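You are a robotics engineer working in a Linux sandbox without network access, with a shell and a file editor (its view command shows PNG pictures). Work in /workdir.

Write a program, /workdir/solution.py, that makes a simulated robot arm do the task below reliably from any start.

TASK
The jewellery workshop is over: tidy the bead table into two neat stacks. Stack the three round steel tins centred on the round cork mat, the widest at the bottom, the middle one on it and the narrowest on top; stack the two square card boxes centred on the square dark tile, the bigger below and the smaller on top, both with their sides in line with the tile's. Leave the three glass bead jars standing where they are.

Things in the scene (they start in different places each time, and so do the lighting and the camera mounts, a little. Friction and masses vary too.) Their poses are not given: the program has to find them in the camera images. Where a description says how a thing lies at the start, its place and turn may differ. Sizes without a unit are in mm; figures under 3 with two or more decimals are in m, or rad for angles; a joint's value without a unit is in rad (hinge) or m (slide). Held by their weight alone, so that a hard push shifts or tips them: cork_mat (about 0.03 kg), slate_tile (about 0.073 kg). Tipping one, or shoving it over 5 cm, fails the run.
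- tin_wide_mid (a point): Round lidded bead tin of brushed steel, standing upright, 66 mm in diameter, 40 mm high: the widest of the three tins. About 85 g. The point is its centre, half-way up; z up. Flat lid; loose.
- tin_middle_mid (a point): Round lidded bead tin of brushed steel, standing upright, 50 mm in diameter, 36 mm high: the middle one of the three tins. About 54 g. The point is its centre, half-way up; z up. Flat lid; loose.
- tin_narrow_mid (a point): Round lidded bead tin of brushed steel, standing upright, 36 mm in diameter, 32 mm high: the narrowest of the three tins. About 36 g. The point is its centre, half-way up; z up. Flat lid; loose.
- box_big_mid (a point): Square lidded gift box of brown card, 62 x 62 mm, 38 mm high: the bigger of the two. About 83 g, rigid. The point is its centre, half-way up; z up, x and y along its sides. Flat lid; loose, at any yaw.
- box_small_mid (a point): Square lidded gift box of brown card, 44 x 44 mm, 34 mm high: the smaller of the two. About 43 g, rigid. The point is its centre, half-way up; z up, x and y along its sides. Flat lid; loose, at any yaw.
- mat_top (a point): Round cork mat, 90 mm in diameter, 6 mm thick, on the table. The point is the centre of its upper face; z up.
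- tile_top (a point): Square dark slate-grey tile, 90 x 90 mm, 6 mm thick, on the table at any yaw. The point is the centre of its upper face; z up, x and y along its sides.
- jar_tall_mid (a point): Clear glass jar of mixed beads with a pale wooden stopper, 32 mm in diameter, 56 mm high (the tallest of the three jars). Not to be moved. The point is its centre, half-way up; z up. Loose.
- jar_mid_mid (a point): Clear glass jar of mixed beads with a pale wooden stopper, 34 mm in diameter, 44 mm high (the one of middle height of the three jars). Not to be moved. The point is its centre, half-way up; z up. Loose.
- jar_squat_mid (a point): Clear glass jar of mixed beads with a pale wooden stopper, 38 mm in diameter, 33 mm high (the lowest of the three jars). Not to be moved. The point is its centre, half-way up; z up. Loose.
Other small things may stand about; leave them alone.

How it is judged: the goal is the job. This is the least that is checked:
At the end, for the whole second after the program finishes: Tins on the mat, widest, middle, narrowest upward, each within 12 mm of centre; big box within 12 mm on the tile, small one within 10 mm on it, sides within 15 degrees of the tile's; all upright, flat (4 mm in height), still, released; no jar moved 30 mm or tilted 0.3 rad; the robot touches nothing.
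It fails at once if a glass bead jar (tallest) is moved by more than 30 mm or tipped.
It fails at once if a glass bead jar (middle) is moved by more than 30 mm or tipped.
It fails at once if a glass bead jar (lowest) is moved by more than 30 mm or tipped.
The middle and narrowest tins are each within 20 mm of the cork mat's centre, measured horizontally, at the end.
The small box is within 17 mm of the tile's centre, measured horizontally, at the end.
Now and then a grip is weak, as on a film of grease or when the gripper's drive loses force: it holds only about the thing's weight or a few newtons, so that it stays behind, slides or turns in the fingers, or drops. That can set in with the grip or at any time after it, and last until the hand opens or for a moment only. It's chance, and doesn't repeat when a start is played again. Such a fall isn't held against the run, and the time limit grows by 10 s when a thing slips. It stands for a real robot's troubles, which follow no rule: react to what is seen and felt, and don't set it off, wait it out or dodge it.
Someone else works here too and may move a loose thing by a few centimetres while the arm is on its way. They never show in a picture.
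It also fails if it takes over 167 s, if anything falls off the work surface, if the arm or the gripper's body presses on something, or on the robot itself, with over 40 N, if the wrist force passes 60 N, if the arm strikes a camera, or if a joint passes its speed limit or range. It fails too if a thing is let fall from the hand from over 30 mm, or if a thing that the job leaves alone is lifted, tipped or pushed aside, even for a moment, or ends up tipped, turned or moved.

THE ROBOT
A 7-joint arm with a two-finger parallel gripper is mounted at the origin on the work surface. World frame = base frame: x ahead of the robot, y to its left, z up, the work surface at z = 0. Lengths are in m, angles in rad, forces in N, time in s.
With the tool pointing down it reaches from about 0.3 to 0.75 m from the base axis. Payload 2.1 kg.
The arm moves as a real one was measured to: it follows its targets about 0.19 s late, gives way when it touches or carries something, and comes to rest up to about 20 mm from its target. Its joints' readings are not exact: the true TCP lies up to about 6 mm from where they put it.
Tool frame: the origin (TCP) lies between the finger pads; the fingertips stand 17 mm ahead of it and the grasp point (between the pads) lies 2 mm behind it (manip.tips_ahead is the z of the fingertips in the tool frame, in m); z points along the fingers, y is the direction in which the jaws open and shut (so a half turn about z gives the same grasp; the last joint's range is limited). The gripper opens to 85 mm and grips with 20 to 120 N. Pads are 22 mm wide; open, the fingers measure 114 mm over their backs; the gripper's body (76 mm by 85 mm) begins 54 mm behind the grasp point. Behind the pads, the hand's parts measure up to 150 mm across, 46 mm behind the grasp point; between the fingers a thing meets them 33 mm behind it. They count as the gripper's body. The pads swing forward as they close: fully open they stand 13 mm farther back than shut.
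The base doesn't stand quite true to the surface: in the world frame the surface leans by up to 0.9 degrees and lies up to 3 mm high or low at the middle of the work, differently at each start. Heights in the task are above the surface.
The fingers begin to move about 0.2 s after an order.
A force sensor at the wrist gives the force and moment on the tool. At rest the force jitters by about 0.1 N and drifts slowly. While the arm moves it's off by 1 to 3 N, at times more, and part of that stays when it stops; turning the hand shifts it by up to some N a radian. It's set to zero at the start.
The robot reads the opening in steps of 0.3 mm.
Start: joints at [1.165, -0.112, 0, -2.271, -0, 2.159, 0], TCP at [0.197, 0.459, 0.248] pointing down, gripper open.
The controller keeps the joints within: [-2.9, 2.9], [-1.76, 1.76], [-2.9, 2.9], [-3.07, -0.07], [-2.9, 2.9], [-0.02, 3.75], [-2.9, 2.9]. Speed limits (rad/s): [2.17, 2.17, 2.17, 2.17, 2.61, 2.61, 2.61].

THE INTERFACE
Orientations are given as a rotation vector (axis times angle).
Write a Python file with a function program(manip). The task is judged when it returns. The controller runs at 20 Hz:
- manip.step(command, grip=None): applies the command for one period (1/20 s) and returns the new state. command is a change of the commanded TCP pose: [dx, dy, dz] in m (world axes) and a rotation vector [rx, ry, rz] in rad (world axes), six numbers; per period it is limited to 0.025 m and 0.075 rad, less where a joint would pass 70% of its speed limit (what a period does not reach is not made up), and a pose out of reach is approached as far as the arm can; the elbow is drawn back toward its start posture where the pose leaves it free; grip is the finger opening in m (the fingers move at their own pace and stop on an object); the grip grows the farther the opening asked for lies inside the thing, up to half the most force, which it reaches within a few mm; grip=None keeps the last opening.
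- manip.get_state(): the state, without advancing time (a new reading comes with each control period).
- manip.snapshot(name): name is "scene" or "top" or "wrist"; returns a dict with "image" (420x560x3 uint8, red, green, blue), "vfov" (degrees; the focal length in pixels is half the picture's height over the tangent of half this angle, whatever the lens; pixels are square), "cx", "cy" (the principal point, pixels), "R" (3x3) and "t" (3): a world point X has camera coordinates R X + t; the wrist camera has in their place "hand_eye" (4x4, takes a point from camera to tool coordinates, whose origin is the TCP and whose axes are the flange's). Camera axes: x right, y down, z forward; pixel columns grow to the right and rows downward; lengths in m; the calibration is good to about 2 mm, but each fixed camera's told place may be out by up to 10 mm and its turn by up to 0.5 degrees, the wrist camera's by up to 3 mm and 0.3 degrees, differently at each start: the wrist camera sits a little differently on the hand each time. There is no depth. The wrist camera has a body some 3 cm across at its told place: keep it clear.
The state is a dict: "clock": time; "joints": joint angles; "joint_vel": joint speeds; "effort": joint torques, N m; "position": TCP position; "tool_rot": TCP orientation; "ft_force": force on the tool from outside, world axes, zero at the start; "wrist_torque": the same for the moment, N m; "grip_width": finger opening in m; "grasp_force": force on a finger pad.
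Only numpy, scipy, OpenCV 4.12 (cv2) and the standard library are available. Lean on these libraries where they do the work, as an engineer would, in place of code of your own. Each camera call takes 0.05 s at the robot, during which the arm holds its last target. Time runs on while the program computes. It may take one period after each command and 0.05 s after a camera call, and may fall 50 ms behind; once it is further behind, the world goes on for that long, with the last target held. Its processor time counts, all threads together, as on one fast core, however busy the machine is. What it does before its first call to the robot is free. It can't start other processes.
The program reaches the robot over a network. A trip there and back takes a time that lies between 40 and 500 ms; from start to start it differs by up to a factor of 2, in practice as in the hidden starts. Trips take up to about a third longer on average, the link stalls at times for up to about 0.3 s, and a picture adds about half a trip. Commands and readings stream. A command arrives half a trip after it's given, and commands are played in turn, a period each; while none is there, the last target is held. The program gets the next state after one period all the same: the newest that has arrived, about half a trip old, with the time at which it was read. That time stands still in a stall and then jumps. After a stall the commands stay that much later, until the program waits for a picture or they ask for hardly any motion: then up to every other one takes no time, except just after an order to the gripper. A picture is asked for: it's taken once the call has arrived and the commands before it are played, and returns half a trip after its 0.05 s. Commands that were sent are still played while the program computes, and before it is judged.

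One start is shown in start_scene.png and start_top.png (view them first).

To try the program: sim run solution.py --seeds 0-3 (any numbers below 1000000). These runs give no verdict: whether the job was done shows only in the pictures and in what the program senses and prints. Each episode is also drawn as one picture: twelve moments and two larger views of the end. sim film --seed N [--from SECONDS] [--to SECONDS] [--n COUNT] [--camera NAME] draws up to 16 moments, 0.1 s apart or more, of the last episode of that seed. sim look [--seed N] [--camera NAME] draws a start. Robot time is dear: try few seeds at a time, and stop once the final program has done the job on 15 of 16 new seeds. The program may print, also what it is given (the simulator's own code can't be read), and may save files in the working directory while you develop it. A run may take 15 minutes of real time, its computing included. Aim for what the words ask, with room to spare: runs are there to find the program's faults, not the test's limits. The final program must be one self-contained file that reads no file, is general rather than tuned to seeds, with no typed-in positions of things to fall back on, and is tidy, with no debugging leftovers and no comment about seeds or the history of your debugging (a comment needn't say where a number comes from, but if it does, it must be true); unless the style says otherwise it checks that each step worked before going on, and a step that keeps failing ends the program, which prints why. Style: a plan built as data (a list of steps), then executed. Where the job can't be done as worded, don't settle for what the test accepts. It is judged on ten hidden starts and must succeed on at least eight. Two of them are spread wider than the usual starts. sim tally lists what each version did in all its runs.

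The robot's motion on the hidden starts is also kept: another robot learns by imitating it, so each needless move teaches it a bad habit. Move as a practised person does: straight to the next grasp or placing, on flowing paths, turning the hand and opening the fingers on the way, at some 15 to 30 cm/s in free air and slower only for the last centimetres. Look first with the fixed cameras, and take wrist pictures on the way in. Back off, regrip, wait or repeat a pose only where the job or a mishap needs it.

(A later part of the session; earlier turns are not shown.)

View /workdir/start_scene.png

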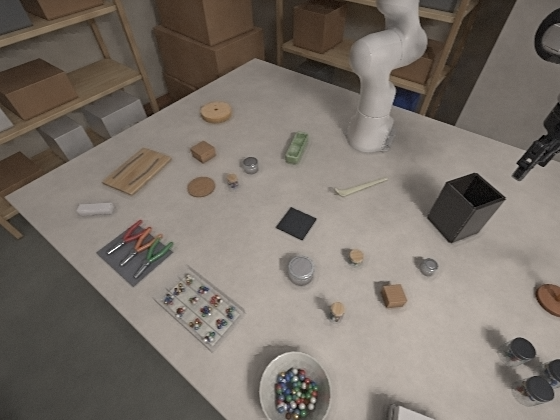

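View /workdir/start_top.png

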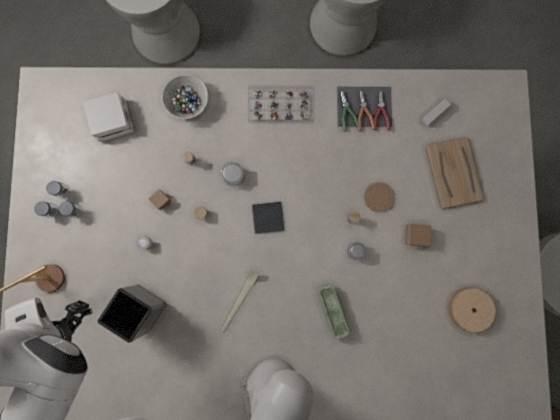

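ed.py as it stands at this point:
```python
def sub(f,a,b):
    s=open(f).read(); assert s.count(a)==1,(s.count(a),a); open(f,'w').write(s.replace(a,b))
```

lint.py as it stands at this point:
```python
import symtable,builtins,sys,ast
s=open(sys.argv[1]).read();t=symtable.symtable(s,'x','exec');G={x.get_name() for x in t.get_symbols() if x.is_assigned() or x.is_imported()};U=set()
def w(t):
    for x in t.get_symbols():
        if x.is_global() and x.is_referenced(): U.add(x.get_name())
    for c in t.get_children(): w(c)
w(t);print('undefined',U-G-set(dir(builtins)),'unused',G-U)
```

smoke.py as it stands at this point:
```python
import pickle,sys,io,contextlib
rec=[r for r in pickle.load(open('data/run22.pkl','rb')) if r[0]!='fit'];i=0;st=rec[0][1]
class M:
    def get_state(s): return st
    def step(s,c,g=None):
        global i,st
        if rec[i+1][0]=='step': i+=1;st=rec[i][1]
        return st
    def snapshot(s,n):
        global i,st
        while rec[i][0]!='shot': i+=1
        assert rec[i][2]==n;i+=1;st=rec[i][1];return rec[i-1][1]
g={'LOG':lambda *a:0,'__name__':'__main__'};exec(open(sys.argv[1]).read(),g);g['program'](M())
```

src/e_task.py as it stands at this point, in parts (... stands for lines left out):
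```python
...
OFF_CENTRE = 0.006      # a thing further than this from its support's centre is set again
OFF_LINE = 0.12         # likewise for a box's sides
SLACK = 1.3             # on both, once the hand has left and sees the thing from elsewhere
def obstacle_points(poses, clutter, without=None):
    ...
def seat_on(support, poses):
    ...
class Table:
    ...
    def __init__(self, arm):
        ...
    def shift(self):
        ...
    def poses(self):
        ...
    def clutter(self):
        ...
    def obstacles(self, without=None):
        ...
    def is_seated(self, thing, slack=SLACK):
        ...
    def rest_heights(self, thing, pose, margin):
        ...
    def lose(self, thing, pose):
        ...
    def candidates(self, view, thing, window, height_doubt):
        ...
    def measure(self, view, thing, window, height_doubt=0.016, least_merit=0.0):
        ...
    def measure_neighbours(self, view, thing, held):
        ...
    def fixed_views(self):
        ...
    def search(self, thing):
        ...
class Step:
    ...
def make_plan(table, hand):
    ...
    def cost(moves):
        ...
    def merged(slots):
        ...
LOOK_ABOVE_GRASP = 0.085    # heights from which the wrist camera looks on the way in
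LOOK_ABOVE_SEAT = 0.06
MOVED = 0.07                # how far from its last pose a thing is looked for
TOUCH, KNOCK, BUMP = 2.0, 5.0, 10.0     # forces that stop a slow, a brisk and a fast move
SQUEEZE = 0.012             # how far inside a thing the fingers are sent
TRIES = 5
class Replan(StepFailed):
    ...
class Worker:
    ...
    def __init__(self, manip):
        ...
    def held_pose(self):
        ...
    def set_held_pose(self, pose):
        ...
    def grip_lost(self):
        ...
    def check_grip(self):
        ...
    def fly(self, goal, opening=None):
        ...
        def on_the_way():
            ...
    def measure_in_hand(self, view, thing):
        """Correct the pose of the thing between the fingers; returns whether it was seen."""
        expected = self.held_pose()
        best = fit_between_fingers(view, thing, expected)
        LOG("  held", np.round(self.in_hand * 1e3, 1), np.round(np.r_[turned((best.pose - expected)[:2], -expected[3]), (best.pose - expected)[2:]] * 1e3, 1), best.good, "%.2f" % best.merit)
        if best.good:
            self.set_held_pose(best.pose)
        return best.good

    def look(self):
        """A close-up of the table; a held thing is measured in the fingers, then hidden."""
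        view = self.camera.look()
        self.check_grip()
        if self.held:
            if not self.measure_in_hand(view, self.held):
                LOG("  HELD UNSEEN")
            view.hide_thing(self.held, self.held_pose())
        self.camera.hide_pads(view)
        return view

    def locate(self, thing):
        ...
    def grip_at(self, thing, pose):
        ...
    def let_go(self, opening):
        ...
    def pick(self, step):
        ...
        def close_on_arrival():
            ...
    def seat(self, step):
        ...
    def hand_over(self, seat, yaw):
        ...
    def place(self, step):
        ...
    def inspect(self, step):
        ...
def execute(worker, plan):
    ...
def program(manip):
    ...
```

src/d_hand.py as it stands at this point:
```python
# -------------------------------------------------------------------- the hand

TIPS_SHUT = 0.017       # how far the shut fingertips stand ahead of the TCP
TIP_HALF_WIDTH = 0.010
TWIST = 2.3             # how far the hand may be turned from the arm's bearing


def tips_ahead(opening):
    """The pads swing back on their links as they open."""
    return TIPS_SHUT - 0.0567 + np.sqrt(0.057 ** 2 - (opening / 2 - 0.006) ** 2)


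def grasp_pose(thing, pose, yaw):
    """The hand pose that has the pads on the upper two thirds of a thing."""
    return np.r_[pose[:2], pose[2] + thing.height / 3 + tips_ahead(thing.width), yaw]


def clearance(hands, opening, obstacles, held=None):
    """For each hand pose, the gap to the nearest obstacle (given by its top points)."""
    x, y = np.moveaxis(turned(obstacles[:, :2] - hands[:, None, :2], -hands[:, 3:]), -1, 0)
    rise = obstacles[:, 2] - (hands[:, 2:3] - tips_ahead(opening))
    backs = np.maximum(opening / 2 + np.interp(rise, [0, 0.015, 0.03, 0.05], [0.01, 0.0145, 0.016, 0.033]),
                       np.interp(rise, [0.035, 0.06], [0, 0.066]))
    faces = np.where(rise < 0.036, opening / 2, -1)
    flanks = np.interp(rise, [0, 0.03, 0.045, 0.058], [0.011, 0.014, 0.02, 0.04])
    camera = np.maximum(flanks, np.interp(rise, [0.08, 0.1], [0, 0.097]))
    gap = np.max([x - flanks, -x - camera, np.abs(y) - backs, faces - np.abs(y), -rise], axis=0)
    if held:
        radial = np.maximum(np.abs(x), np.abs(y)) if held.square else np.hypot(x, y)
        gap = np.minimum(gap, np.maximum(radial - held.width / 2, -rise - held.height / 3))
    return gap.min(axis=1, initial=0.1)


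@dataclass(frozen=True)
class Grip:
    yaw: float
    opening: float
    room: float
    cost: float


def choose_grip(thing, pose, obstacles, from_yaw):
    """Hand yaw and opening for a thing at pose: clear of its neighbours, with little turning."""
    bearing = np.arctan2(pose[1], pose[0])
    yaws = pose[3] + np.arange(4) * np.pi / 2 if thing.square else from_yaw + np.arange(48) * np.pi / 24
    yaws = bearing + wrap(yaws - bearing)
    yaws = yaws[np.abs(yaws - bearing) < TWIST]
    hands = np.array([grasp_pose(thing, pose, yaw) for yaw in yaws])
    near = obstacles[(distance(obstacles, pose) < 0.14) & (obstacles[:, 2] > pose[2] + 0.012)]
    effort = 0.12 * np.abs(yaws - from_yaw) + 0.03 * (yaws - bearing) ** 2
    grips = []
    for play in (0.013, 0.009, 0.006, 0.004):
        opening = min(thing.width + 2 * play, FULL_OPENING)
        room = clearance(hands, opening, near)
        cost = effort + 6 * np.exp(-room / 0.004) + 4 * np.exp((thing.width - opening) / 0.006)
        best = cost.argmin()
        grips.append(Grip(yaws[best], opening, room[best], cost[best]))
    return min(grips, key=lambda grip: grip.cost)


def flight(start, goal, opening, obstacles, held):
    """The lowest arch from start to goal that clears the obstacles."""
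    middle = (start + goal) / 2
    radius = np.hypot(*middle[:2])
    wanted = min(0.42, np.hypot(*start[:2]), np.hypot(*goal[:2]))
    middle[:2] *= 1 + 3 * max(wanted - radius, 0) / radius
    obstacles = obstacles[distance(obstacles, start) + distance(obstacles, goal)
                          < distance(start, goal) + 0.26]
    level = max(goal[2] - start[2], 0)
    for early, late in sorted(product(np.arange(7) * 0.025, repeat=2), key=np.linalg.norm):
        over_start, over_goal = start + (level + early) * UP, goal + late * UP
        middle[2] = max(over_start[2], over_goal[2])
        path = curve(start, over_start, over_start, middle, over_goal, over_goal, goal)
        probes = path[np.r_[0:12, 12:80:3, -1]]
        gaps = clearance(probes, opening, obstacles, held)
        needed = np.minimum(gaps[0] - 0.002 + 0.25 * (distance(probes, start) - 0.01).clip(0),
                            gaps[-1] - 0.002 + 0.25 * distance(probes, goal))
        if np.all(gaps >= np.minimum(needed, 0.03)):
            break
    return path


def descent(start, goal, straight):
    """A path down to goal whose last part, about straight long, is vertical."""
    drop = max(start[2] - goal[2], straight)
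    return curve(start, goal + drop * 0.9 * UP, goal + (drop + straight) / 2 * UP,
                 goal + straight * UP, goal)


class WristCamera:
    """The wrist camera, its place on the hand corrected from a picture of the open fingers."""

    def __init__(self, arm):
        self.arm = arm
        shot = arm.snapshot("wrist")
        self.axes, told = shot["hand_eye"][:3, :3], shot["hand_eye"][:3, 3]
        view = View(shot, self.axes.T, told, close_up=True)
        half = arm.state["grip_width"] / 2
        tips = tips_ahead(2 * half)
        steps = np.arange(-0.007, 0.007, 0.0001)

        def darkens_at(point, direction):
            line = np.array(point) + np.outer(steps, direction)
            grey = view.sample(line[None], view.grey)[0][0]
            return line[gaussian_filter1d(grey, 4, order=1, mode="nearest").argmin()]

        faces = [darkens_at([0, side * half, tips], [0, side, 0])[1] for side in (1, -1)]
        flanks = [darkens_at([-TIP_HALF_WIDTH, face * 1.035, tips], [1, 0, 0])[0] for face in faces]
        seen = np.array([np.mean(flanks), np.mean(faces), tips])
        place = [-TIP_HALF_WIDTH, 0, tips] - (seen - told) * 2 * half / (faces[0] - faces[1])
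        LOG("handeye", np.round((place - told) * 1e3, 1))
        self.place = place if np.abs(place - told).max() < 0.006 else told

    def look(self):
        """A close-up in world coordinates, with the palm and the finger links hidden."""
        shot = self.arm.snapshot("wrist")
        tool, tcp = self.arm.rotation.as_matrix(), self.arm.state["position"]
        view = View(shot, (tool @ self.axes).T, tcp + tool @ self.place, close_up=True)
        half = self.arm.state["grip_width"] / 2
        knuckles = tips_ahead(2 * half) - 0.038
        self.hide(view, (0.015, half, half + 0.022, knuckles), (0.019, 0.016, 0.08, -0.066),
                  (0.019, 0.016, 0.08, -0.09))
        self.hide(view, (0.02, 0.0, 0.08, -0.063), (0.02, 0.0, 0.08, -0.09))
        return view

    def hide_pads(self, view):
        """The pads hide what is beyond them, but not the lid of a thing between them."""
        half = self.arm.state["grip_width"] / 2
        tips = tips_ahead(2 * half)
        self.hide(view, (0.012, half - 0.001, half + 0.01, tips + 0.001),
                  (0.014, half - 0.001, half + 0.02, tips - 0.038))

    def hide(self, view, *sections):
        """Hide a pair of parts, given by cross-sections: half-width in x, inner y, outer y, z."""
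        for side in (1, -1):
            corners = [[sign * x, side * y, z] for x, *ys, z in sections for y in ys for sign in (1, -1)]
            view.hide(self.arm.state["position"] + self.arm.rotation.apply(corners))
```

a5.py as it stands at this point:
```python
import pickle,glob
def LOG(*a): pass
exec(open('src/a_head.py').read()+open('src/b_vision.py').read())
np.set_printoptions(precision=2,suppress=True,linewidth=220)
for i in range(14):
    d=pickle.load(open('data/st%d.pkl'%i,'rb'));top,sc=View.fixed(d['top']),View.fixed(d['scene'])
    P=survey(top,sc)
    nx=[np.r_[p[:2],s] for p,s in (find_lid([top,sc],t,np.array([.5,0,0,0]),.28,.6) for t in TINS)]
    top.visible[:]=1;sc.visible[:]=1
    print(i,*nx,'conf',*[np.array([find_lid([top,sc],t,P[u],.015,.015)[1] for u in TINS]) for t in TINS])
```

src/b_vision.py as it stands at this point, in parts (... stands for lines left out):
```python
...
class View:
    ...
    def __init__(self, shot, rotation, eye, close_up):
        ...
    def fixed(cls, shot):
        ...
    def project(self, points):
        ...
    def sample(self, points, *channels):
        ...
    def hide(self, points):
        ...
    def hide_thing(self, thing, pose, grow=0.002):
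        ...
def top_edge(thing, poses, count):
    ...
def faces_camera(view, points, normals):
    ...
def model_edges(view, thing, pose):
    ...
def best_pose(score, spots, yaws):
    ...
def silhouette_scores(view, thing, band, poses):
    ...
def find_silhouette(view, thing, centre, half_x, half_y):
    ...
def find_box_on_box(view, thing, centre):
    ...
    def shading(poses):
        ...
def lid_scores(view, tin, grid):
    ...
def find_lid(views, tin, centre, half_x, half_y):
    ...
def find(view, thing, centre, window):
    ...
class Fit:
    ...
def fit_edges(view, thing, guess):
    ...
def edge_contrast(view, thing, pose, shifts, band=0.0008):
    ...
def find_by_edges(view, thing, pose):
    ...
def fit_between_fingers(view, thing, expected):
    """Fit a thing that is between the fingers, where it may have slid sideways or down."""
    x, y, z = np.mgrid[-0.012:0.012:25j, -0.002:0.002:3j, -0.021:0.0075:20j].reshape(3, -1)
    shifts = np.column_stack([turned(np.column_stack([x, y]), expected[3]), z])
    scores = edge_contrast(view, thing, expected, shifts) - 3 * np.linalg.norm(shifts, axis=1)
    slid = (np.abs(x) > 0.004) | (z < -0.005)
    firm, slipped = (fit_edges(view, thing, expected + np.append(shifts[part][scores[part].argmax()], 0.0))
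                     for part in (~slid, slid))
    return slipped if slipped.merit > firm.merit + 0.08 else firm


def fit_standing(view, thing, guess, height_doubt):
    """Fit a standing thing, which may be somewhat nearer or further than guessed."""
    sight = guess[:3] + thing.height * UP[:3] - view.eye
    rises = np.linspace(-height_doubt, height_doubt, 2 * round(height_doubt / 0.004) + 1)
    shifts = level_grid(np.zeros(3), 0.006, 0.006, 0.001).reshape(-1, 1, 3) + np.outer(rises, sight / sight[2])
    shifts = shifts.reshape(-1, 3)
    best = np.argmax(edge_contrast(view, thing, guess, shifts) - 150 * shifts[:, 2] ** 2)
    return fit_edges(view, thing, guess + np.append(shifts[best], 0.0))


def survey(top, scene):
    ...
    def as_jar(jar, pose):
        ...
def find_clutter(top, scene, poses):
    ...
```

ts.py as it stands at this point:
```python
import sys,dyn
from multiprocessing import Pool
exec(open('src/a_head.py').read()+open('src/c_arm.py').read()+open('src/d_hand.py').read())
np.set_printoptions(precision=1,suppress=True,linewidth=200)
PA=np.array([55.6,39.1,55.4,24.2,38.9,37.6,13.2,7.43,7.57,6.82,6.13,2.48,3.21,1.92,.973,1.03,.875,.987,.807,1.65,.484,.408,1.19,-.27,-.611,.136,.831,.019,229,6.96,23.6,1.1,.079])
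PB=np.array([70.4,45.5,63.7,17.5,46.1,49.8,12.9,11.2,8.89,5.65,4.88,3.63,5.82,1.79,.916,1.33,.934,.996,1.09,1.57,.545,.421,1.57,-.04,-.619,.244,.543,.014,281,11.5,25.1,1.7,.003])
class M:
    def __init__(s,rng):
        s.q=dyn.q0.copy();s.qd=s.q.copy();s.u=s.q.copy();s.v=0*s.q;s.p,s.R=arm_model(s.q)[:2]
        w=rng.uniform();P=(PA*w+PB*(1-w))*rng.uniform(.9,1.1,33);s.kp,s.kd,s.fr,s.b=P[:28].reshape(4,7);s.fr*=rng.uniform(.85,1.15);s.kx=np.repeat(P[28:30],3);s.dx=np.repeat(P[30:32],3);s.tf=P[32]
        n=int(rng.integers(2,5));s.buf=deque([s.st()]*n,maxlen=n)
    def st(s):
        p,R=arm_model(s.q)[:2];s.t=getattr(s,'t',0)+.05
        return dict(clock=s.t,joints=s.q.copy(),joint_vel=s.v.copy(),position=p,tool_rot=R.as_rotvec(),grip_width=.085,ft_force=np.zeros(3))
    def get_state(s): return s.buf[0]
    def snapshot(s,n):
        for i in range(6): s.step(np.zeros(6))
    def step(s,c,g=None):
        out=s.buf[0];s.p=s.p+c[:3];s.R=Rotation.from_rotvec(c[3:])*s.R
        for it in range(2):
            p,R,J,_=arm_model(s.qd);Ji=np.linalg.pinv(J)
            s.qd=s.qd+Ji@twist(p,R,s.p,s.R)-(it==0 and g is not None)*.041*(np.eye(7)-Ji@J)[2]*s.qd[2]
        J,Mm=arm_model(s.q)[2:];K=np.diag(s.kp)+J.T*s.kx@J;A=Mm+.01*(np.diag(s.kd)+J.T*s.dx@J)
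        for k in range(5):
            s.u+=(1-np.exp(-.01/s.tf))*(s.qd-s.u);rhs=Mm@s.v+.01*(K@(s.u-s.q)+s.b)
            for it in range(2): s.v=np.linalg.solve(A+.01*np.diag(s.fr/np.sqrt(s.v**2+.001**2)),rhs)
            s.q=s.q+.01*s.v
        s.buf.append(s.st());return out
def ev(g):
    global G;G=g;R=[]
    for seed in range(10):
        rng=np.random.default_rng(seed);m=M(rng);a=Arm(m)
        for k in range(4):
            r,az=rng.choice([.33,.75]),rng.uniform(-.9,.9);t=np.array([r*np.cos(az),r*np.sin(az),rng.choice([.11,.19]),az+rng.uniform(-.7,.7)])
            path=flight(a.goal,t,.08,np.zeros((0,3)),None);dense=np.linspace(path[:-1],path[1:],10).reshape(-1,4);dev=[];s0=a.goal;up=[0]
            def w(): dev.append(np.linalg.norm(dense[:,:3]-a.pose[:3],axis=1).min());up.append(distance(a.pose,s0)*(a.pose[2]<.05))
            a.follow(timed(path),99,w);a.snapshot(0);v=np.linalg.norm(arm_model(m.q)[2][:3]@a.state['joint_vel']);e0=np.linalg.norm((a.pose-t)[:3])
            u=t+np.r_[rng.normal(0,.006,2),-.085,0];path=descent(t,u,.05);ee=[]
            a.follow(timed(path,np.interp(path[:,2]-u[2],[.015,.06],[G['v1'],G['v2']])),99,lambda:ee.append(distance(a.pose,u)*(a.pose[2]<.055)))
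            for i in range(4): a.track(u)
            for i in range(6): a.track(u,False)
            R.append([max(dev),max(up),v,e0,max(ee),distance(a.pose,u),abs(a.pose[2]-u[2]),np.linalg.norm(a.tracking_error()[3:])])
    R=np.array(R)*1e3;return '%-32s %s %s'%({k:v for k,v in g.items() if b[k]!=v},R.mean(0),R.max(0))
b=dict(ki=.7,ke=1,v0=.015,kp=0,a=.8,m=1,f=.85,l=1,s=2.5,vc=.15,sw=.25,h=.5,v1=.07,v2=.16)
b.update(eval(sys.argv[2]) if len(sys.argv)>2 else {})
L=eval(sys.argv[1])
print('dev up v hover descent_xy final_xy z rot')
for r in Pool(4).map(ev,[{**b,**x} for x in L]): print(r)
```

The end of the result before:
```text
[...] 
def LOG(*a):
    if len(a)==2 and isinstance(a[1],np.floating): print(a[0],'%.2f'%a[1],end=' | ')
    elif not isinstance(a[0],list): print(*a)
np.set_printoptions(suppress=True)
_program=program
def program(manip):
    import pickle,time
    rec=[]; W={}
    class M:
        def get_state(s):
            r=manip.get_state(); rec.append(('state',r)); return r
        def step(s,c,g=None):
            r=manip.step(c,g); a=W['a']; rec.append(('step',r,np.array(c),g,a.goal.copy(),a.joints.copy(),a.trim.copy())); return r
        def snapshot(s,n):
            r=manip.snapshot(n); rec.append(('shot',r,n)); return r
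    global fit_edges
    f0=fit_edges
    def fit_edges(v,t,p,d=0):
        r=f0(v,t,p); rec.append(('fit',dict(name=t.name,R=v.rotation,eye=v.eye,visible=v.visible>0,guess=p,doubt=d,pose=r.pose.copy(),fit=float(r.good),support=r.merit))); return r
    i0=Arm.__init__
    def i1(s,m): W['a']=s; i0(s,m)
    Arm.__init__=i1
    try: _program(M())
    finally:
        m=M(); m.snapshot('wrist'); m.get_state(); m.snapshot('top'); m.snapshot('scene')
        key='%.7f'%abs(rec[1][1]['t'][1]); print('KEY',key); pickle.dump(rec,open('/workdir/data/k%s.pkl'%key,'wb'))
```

```bash
cd /workdir; cat > /tmp/e.py <<'P'
import sys; sys.path.insert(0,'/workdir')
from ed import sub
sub('src/e_task.py','''            if not self.measure_in_hand(view, self.held):
                LOG("  HELD UNSEEN")
''','''            self.measure_in_hand(view, self.held)
''')
s=open('src/e_task.py').read()
a=s.index('        best = fit_between_fingers'); b=s.index('    def look(self):')
s=s[:a]+s[a:b].replace('best','fit')+s[b:]
open('src/e_task.py','w').write(s)
sub('src/b_vision.py','''    shifts = level_grid(np.zeros(3), 0.006, 0.006, 0.001).reshape(-1, 1, 3) + np.outer(rises, sight / sight[2])
    shifts = shifts.reshape(-1, 3)
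''','''    sideways = level_grid(np.zeros(3), 0.006, 0.006, 0.001).reshape(-1, 1, 3)
    shifts = (sideways + np.outer(rises, sight / sight[2])).reshape(-1, 3)
''')
sub('src/b_vision.py','''    firm, slipped = (fit_edges(view, thing, expected + np.append(shifts[part][scores[part].argmax()], 0.0))
                     for part in (~slid, slid))
''','''    guesses = (expected + np.append(shifts[part][scores[part].argmax()], 0.0) for part in (~slid, slid))
    firm, slipped = (fit_edges(view, thing, guess) for guess in guesses)
''')
sub('src/d_hand.py','''    backs = np.maximum(opening / 2 + np.interp(rise, [0, 0.015, 0.03, 0.05], [0.01, 0.0145, 0.016, 0.033]),
                       np.interp(rise, [0.035, 0.06], [0, 0.066]))
''','''    fingers = np.interp(rise, [0, 0.015, 0.03, 0.05], [0.01, 0.0145, 0.016, 0.033])
    backs = np.maximum(opening / 2 + fingers, np.interp(rise, [0.035, 0.06], [0, 0.066]))
''')
P
python3 /tmp/e.py
cat > build.sh <<'P'
cat src/[a-e]_*.py | grep -v '^ *LOG(' | python3 -c "import sys;print(sys.stdin.read().rstrip())" > solution.py
python3 lint.py solution.py; python3 smoke.py solution.py; awk 'length>105' solution.py; grep -n LOG solution.py; wc -l solution.py
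P
bash build.sh; sim run solution.py --seeds 100-103
```

```text
undefined set() unused {'program'}
Both stacks are built.
        touched = arm.follow(poses, np.where(poses[:, 2] > goal[2] + 0.004, KNOCK, TOUCH), self.grip_lost)
1179 solution.py
seed 100: ran (45.58 s, 0.55 s of it while the program computed)
  peaks (forces smoothed over 0.04 s; joint_speed as a share of its limit): {'wrist_N': 9.09, 'joint_speed': 0.41}
  printed:
    Both stacks are built.
seed 101: ran (46.87 s, 0.72 s of it while the program computed)
  peaks (forces smoothed over 0.04 s; joint_speed as a share of its limit): {'wrist_N': 11.07, 'joint_speed': 0.53}
  printed:
    Both stacks are built.
seed 102: ran (47.1 s, 0.54 s of it while the program computed)
  peaks (forces smoothed over 0.04 s; joint_speed as a share of its limit): {'wrist_N': 8.48, 'joint_speed': 0.4}; upsets: ['tin_wide was moved 26 mm at 7.0 s']
  printed:
    Both stacks are built.
seed 103: ran (42.98 s, 0.76 s of it while the program computed)
  peaks (forces smoothed over 0.04 s; joint_speed as a share of its limit): {'wrist_N': 11.09, 'joint_speed': 0.56}; upsets: ['tin_wide was moved 18 mm at 1.6 s']
  printed:
    Both stacks are built.
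seed 100 drawn, picture: /workdir/pics/film_44_100.png
seed 101 drawn, picture: /workdir/pics/film_44_101.png
seed 102 drawn, picture: /workdir/pics/film_44_102.png
seed 103 drawn, picture: /workdir/pics/film_44_103.png
4 run
```

View /workdir/pics/film_44_100.png

```bash
cd /workdir; python3 -c "
import cv2;print(cv2.imread('pics/film_44_100.png').shape)"; sim tally | tail -30
```

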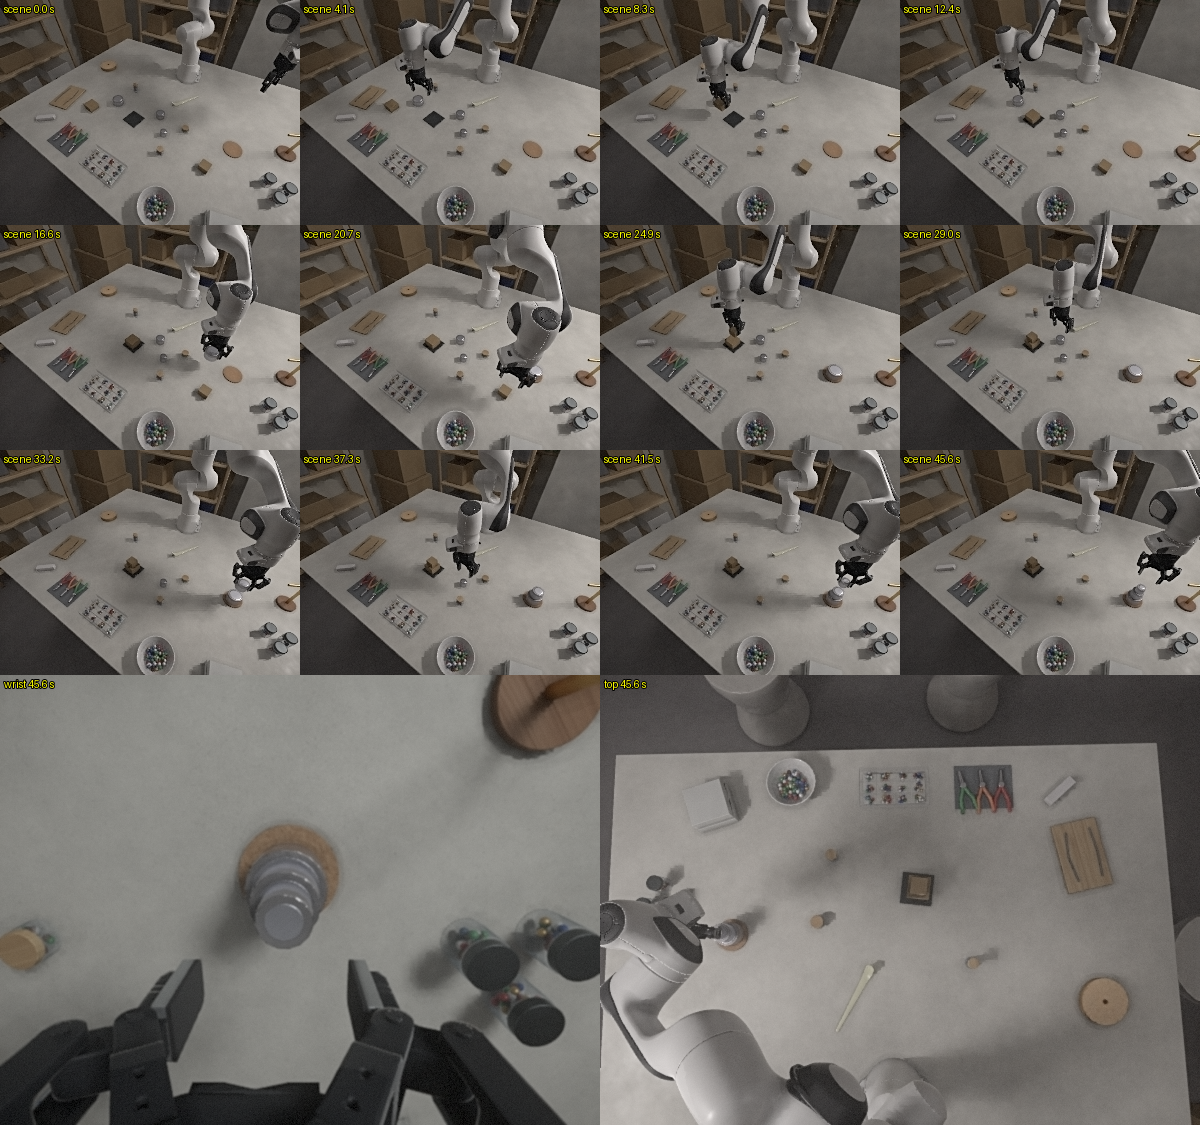

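```text
(1125, 1200, 3)
version 1, grab.py: 14 runs, on seeds 0-13; peak wrist force 0 N, highest fall 0 mm, largest shift of a thing to be left alone 0 mm
version 2, exp1.py: 1 runs, on seeds 4; peak wrist force 15 N, highest fall 0 mm, largest shift of a thing to be left alone 0 mm
version 3, dev.py: 1 runs, on seeds 0; peak wrist force 27 N, highest fall 3 mm, largest shift of a thing to be left alone 0 mm
version 4, dev.py: 2 runs, on seeds 0,4; peak wrist force 10 N, highest fall 0 mm, largest shift of a thing to be left alone 0 mm
version 5, dev.py: 3 runs, on seeds 1-2,5; peak wrist force 10 N, highest fall 0 mm, largest shift of a thing to be left alone 0 mm
version 6, dev.py: 6 runs, on seeds 5-6,8,10,12-13; peak wrist force 12 N, highest fall 0 mm, largest shift of a thing to be left alone 0 mm
version 7, dev.py: 4 runs, on seeds 20-23; peak wrist force 10 N, highest fall 0 mm, largest shift of a thing to be left alone 0 mm
version 8, dev.py: 3 runs, on seeds 24-26; peak wrist force 24 N, highest fall 98 mm, largest shift of a thing to be left alone 1 mm
version 9, dev.py: 3 runs, on seeds 27-29; peak wrist force 10 N, highest fall 4 mm, largest shift of a thing to be left alone 0 mm
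version 10, dev.py: 3 runs, on seeds 27-29; peak wrist force 25 N, highest fall 65 mm, largest shift of a thing to be left alone 0 mm
version 11, solution.py as it stands: 4 runs, on seeds 100-103; peak wrist force 11 N, highest fall 0 mm, largest shift of a thing to be left alone 0 mm
```

```bash
cd /workdir; cat > ends.py <<'P'
import sys,glob,cv2,numpy as np,os
rows=[]
for s in sys.argv[1:]:
    f=max(glob.glob(f'pics/film_*_{s}.png'),key=os.path.getmtime); im=cv2.imread(f)
    r=np.hstack([cv2.resize(im[450:675,900:],(600,450),interpolation=cv2.INTER_CUBIC),im[675:]]); cv2.putText(r,s,(10,60),0,1,(0,255,255),2); rows.append(r)
cv2.imwrite('v0.png',np.vstack(rows))
P
python3 ends.py 101 102 103
```

View /workdir/v0.png

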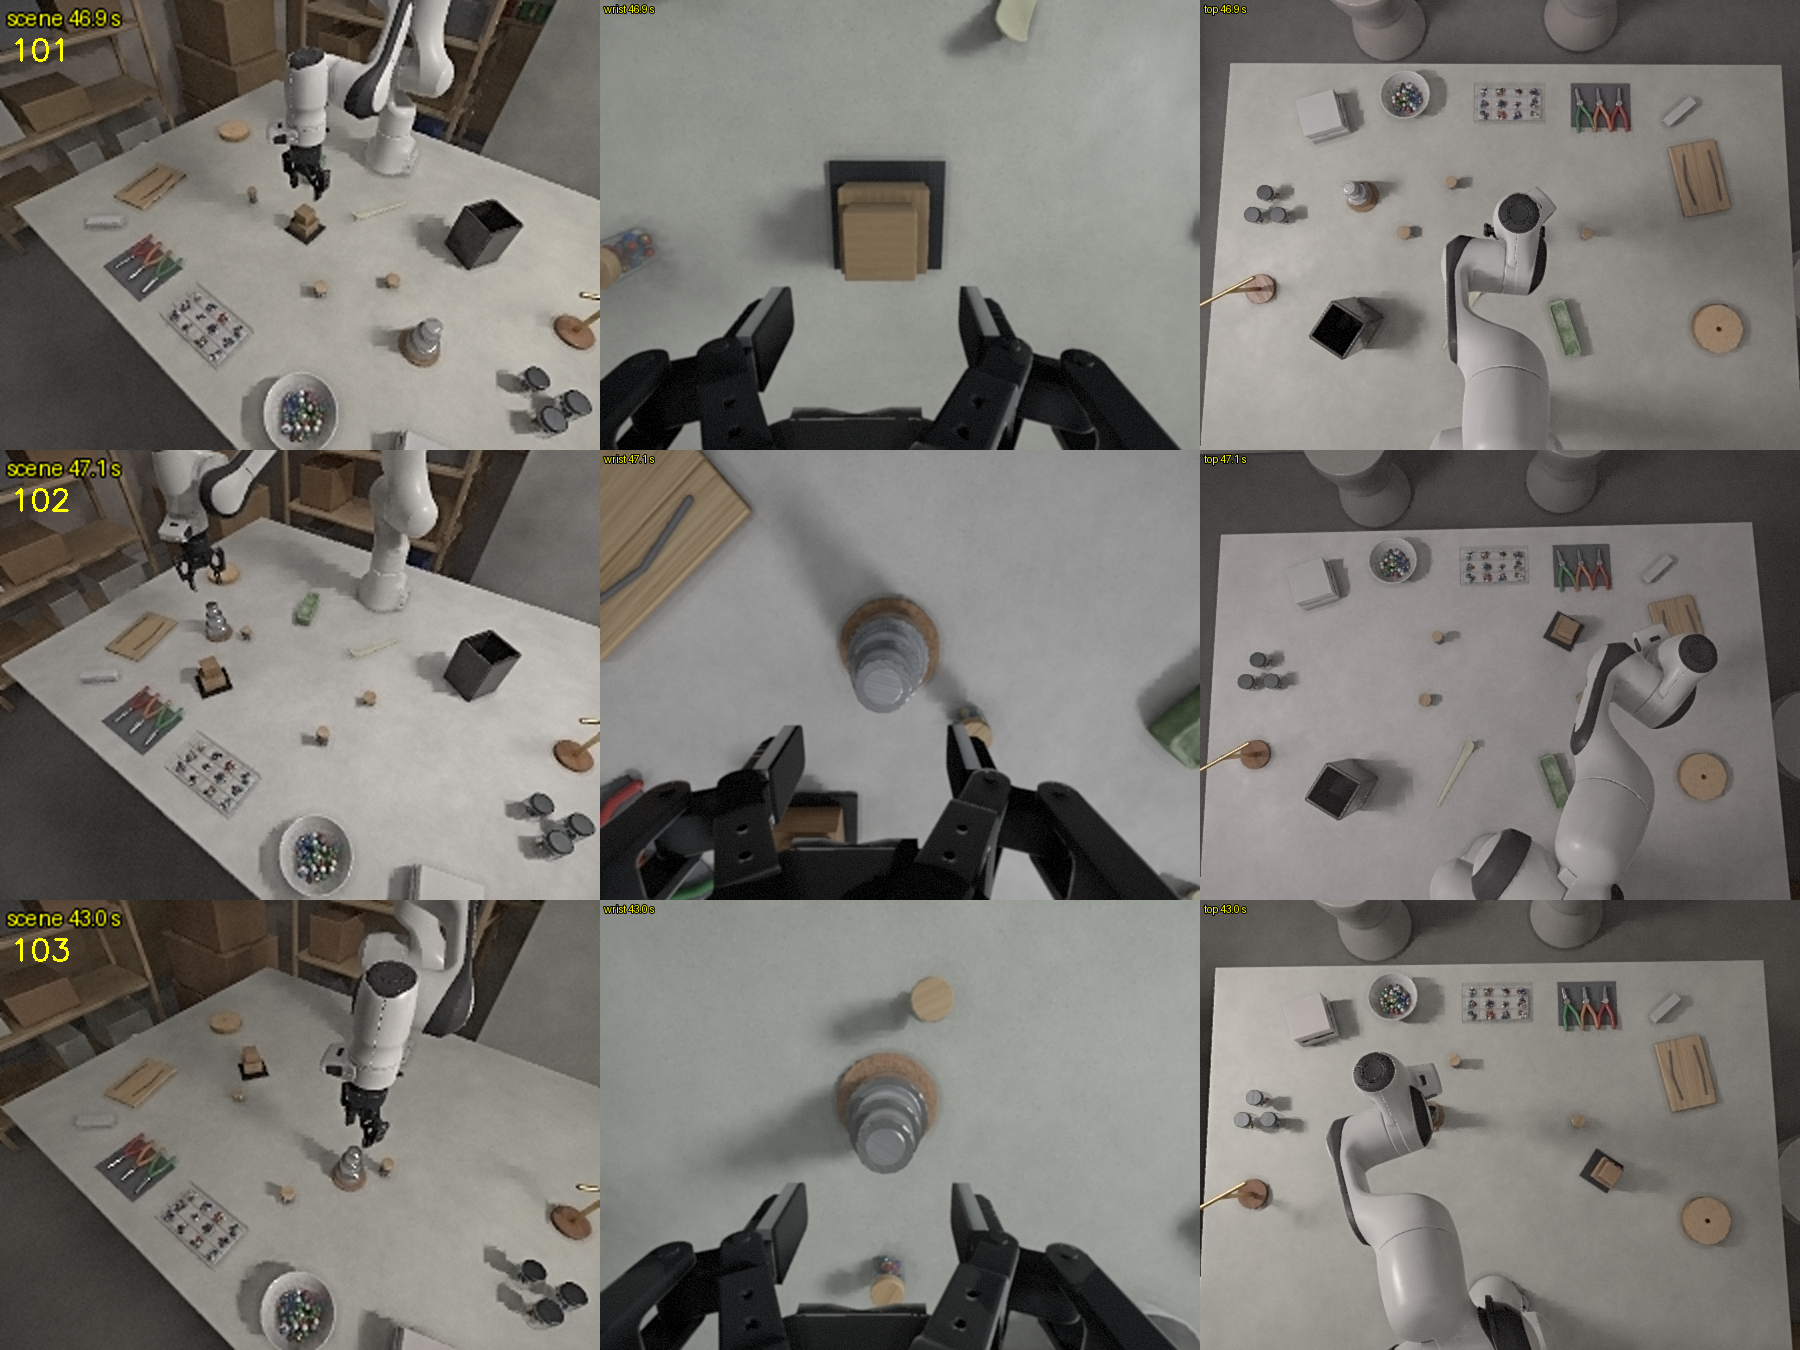

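```bash
cd /workdir; sim run solution.py --seeds 104-107 | grep -v drawn; python3 ends.py 104 105 106 107
```

View /workdir/v0.png

```text
seed 104: ran (46.79 s, 0.61 s of it while the program computed)
  peaks (forces smoothed over 0.04 s; joint_speed as a share of its limit): {'wrist_N': 9.38, 'joint_speed': 0.45}
  printed:
    Both stacks are built.
seed 105: ran (53.13 s, 1.06 s of it while the program computed)
  peaks (forces smoothed over 0.04 s; joint_speed as a share of its limit): {'wrist_N': 8.8, 'joint_speed': 0.49}; upsets: ['tin_wide was moved 29 mm at 3.5 s']
  printed:
    Carrying on after a mishap: the small box slipped from the fingers.
    Carrying on after a mishap: the small box is not standing where it was expected.
    Both stacks are built.
seed 106: ran (45.42 s, 0.63 s of it while the program computed)
  peaks (forces smoothed over 0.04 s; joint_speed as a share of its limit): {'wrist_N': 10.14, 'joint_speed': 0.46}
  printed:
    Both stacks are built.
seed 107: ran (45.38 s, 0.71 s of it while the program computed)
  peaks (forces smoothed over 0.04 s; joint_speed as a share of its limit): {'wrist_N': 10.22, 'joint_speed': 0.56}
  printed:
    Both stacks are built.
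4 run
```

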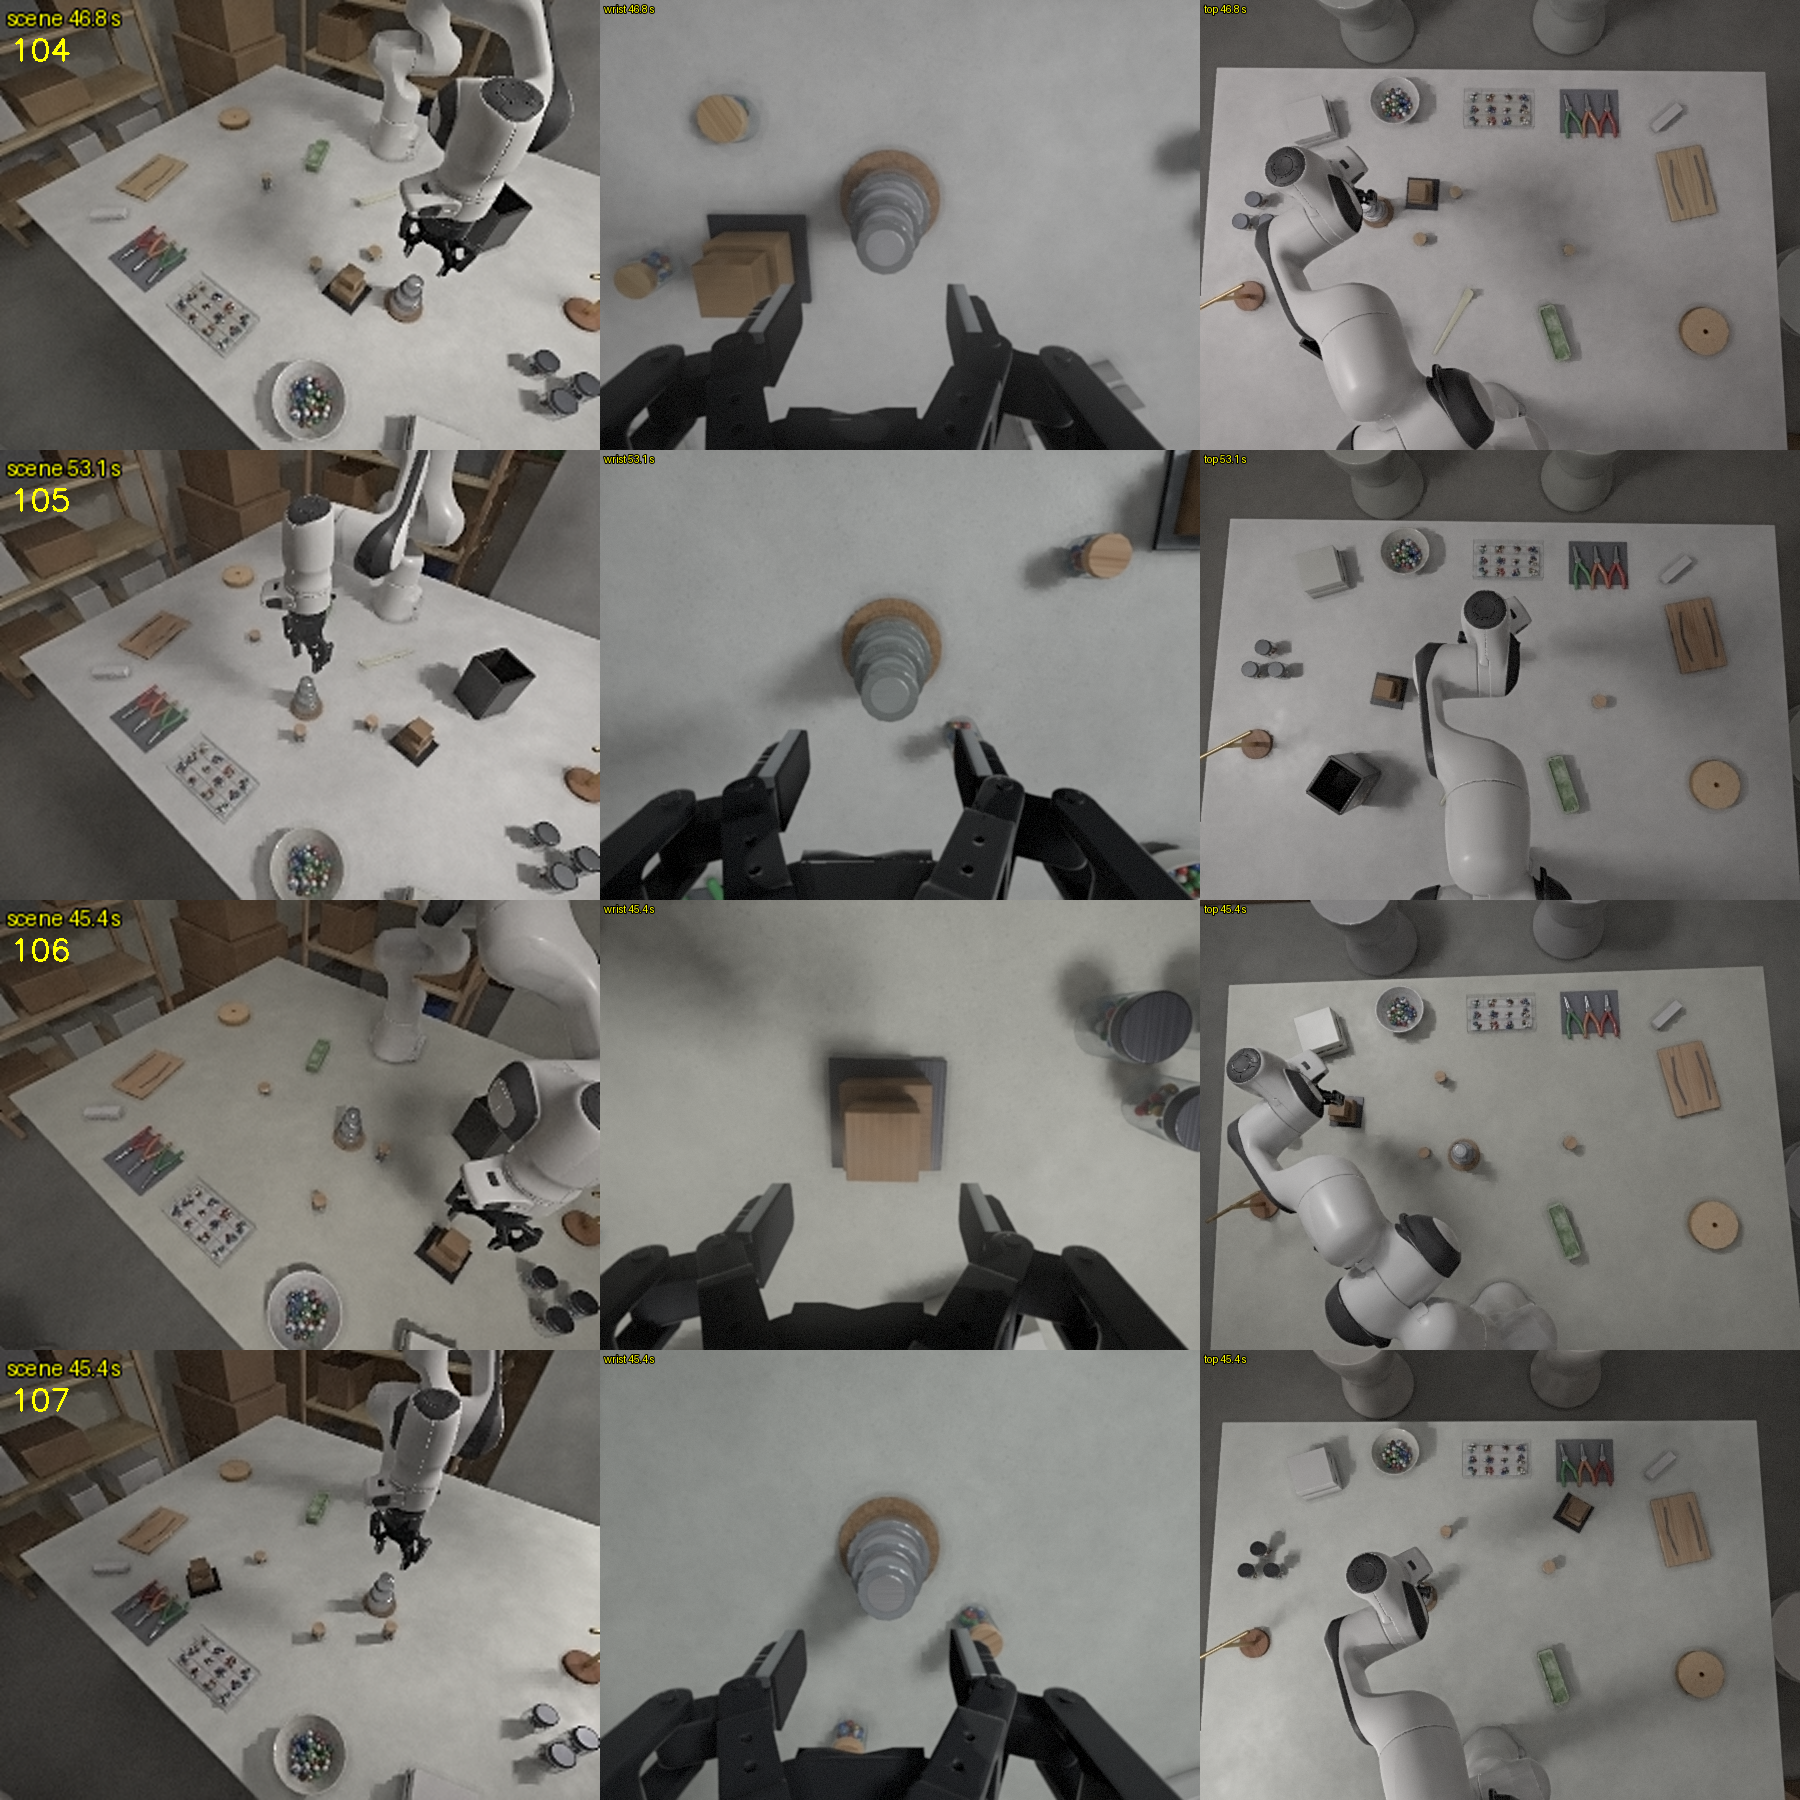

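```bash
cd /workdir; ls -t pics | head -4; sim tally | tail -1; cp $(ls -t pics/film_*_105.png|head -1) v1.png
```

View /workdir/v1.png

```text
film_48_107.png
film_48_106.png
film_48_105.png
film_48_104.png
version 11, solution.py as it stands: 8 runs, on seeds 100-107; peak wrist force 11 N, highest fall 0 mm, largest shift of a thing to be left alone 0 mm
```

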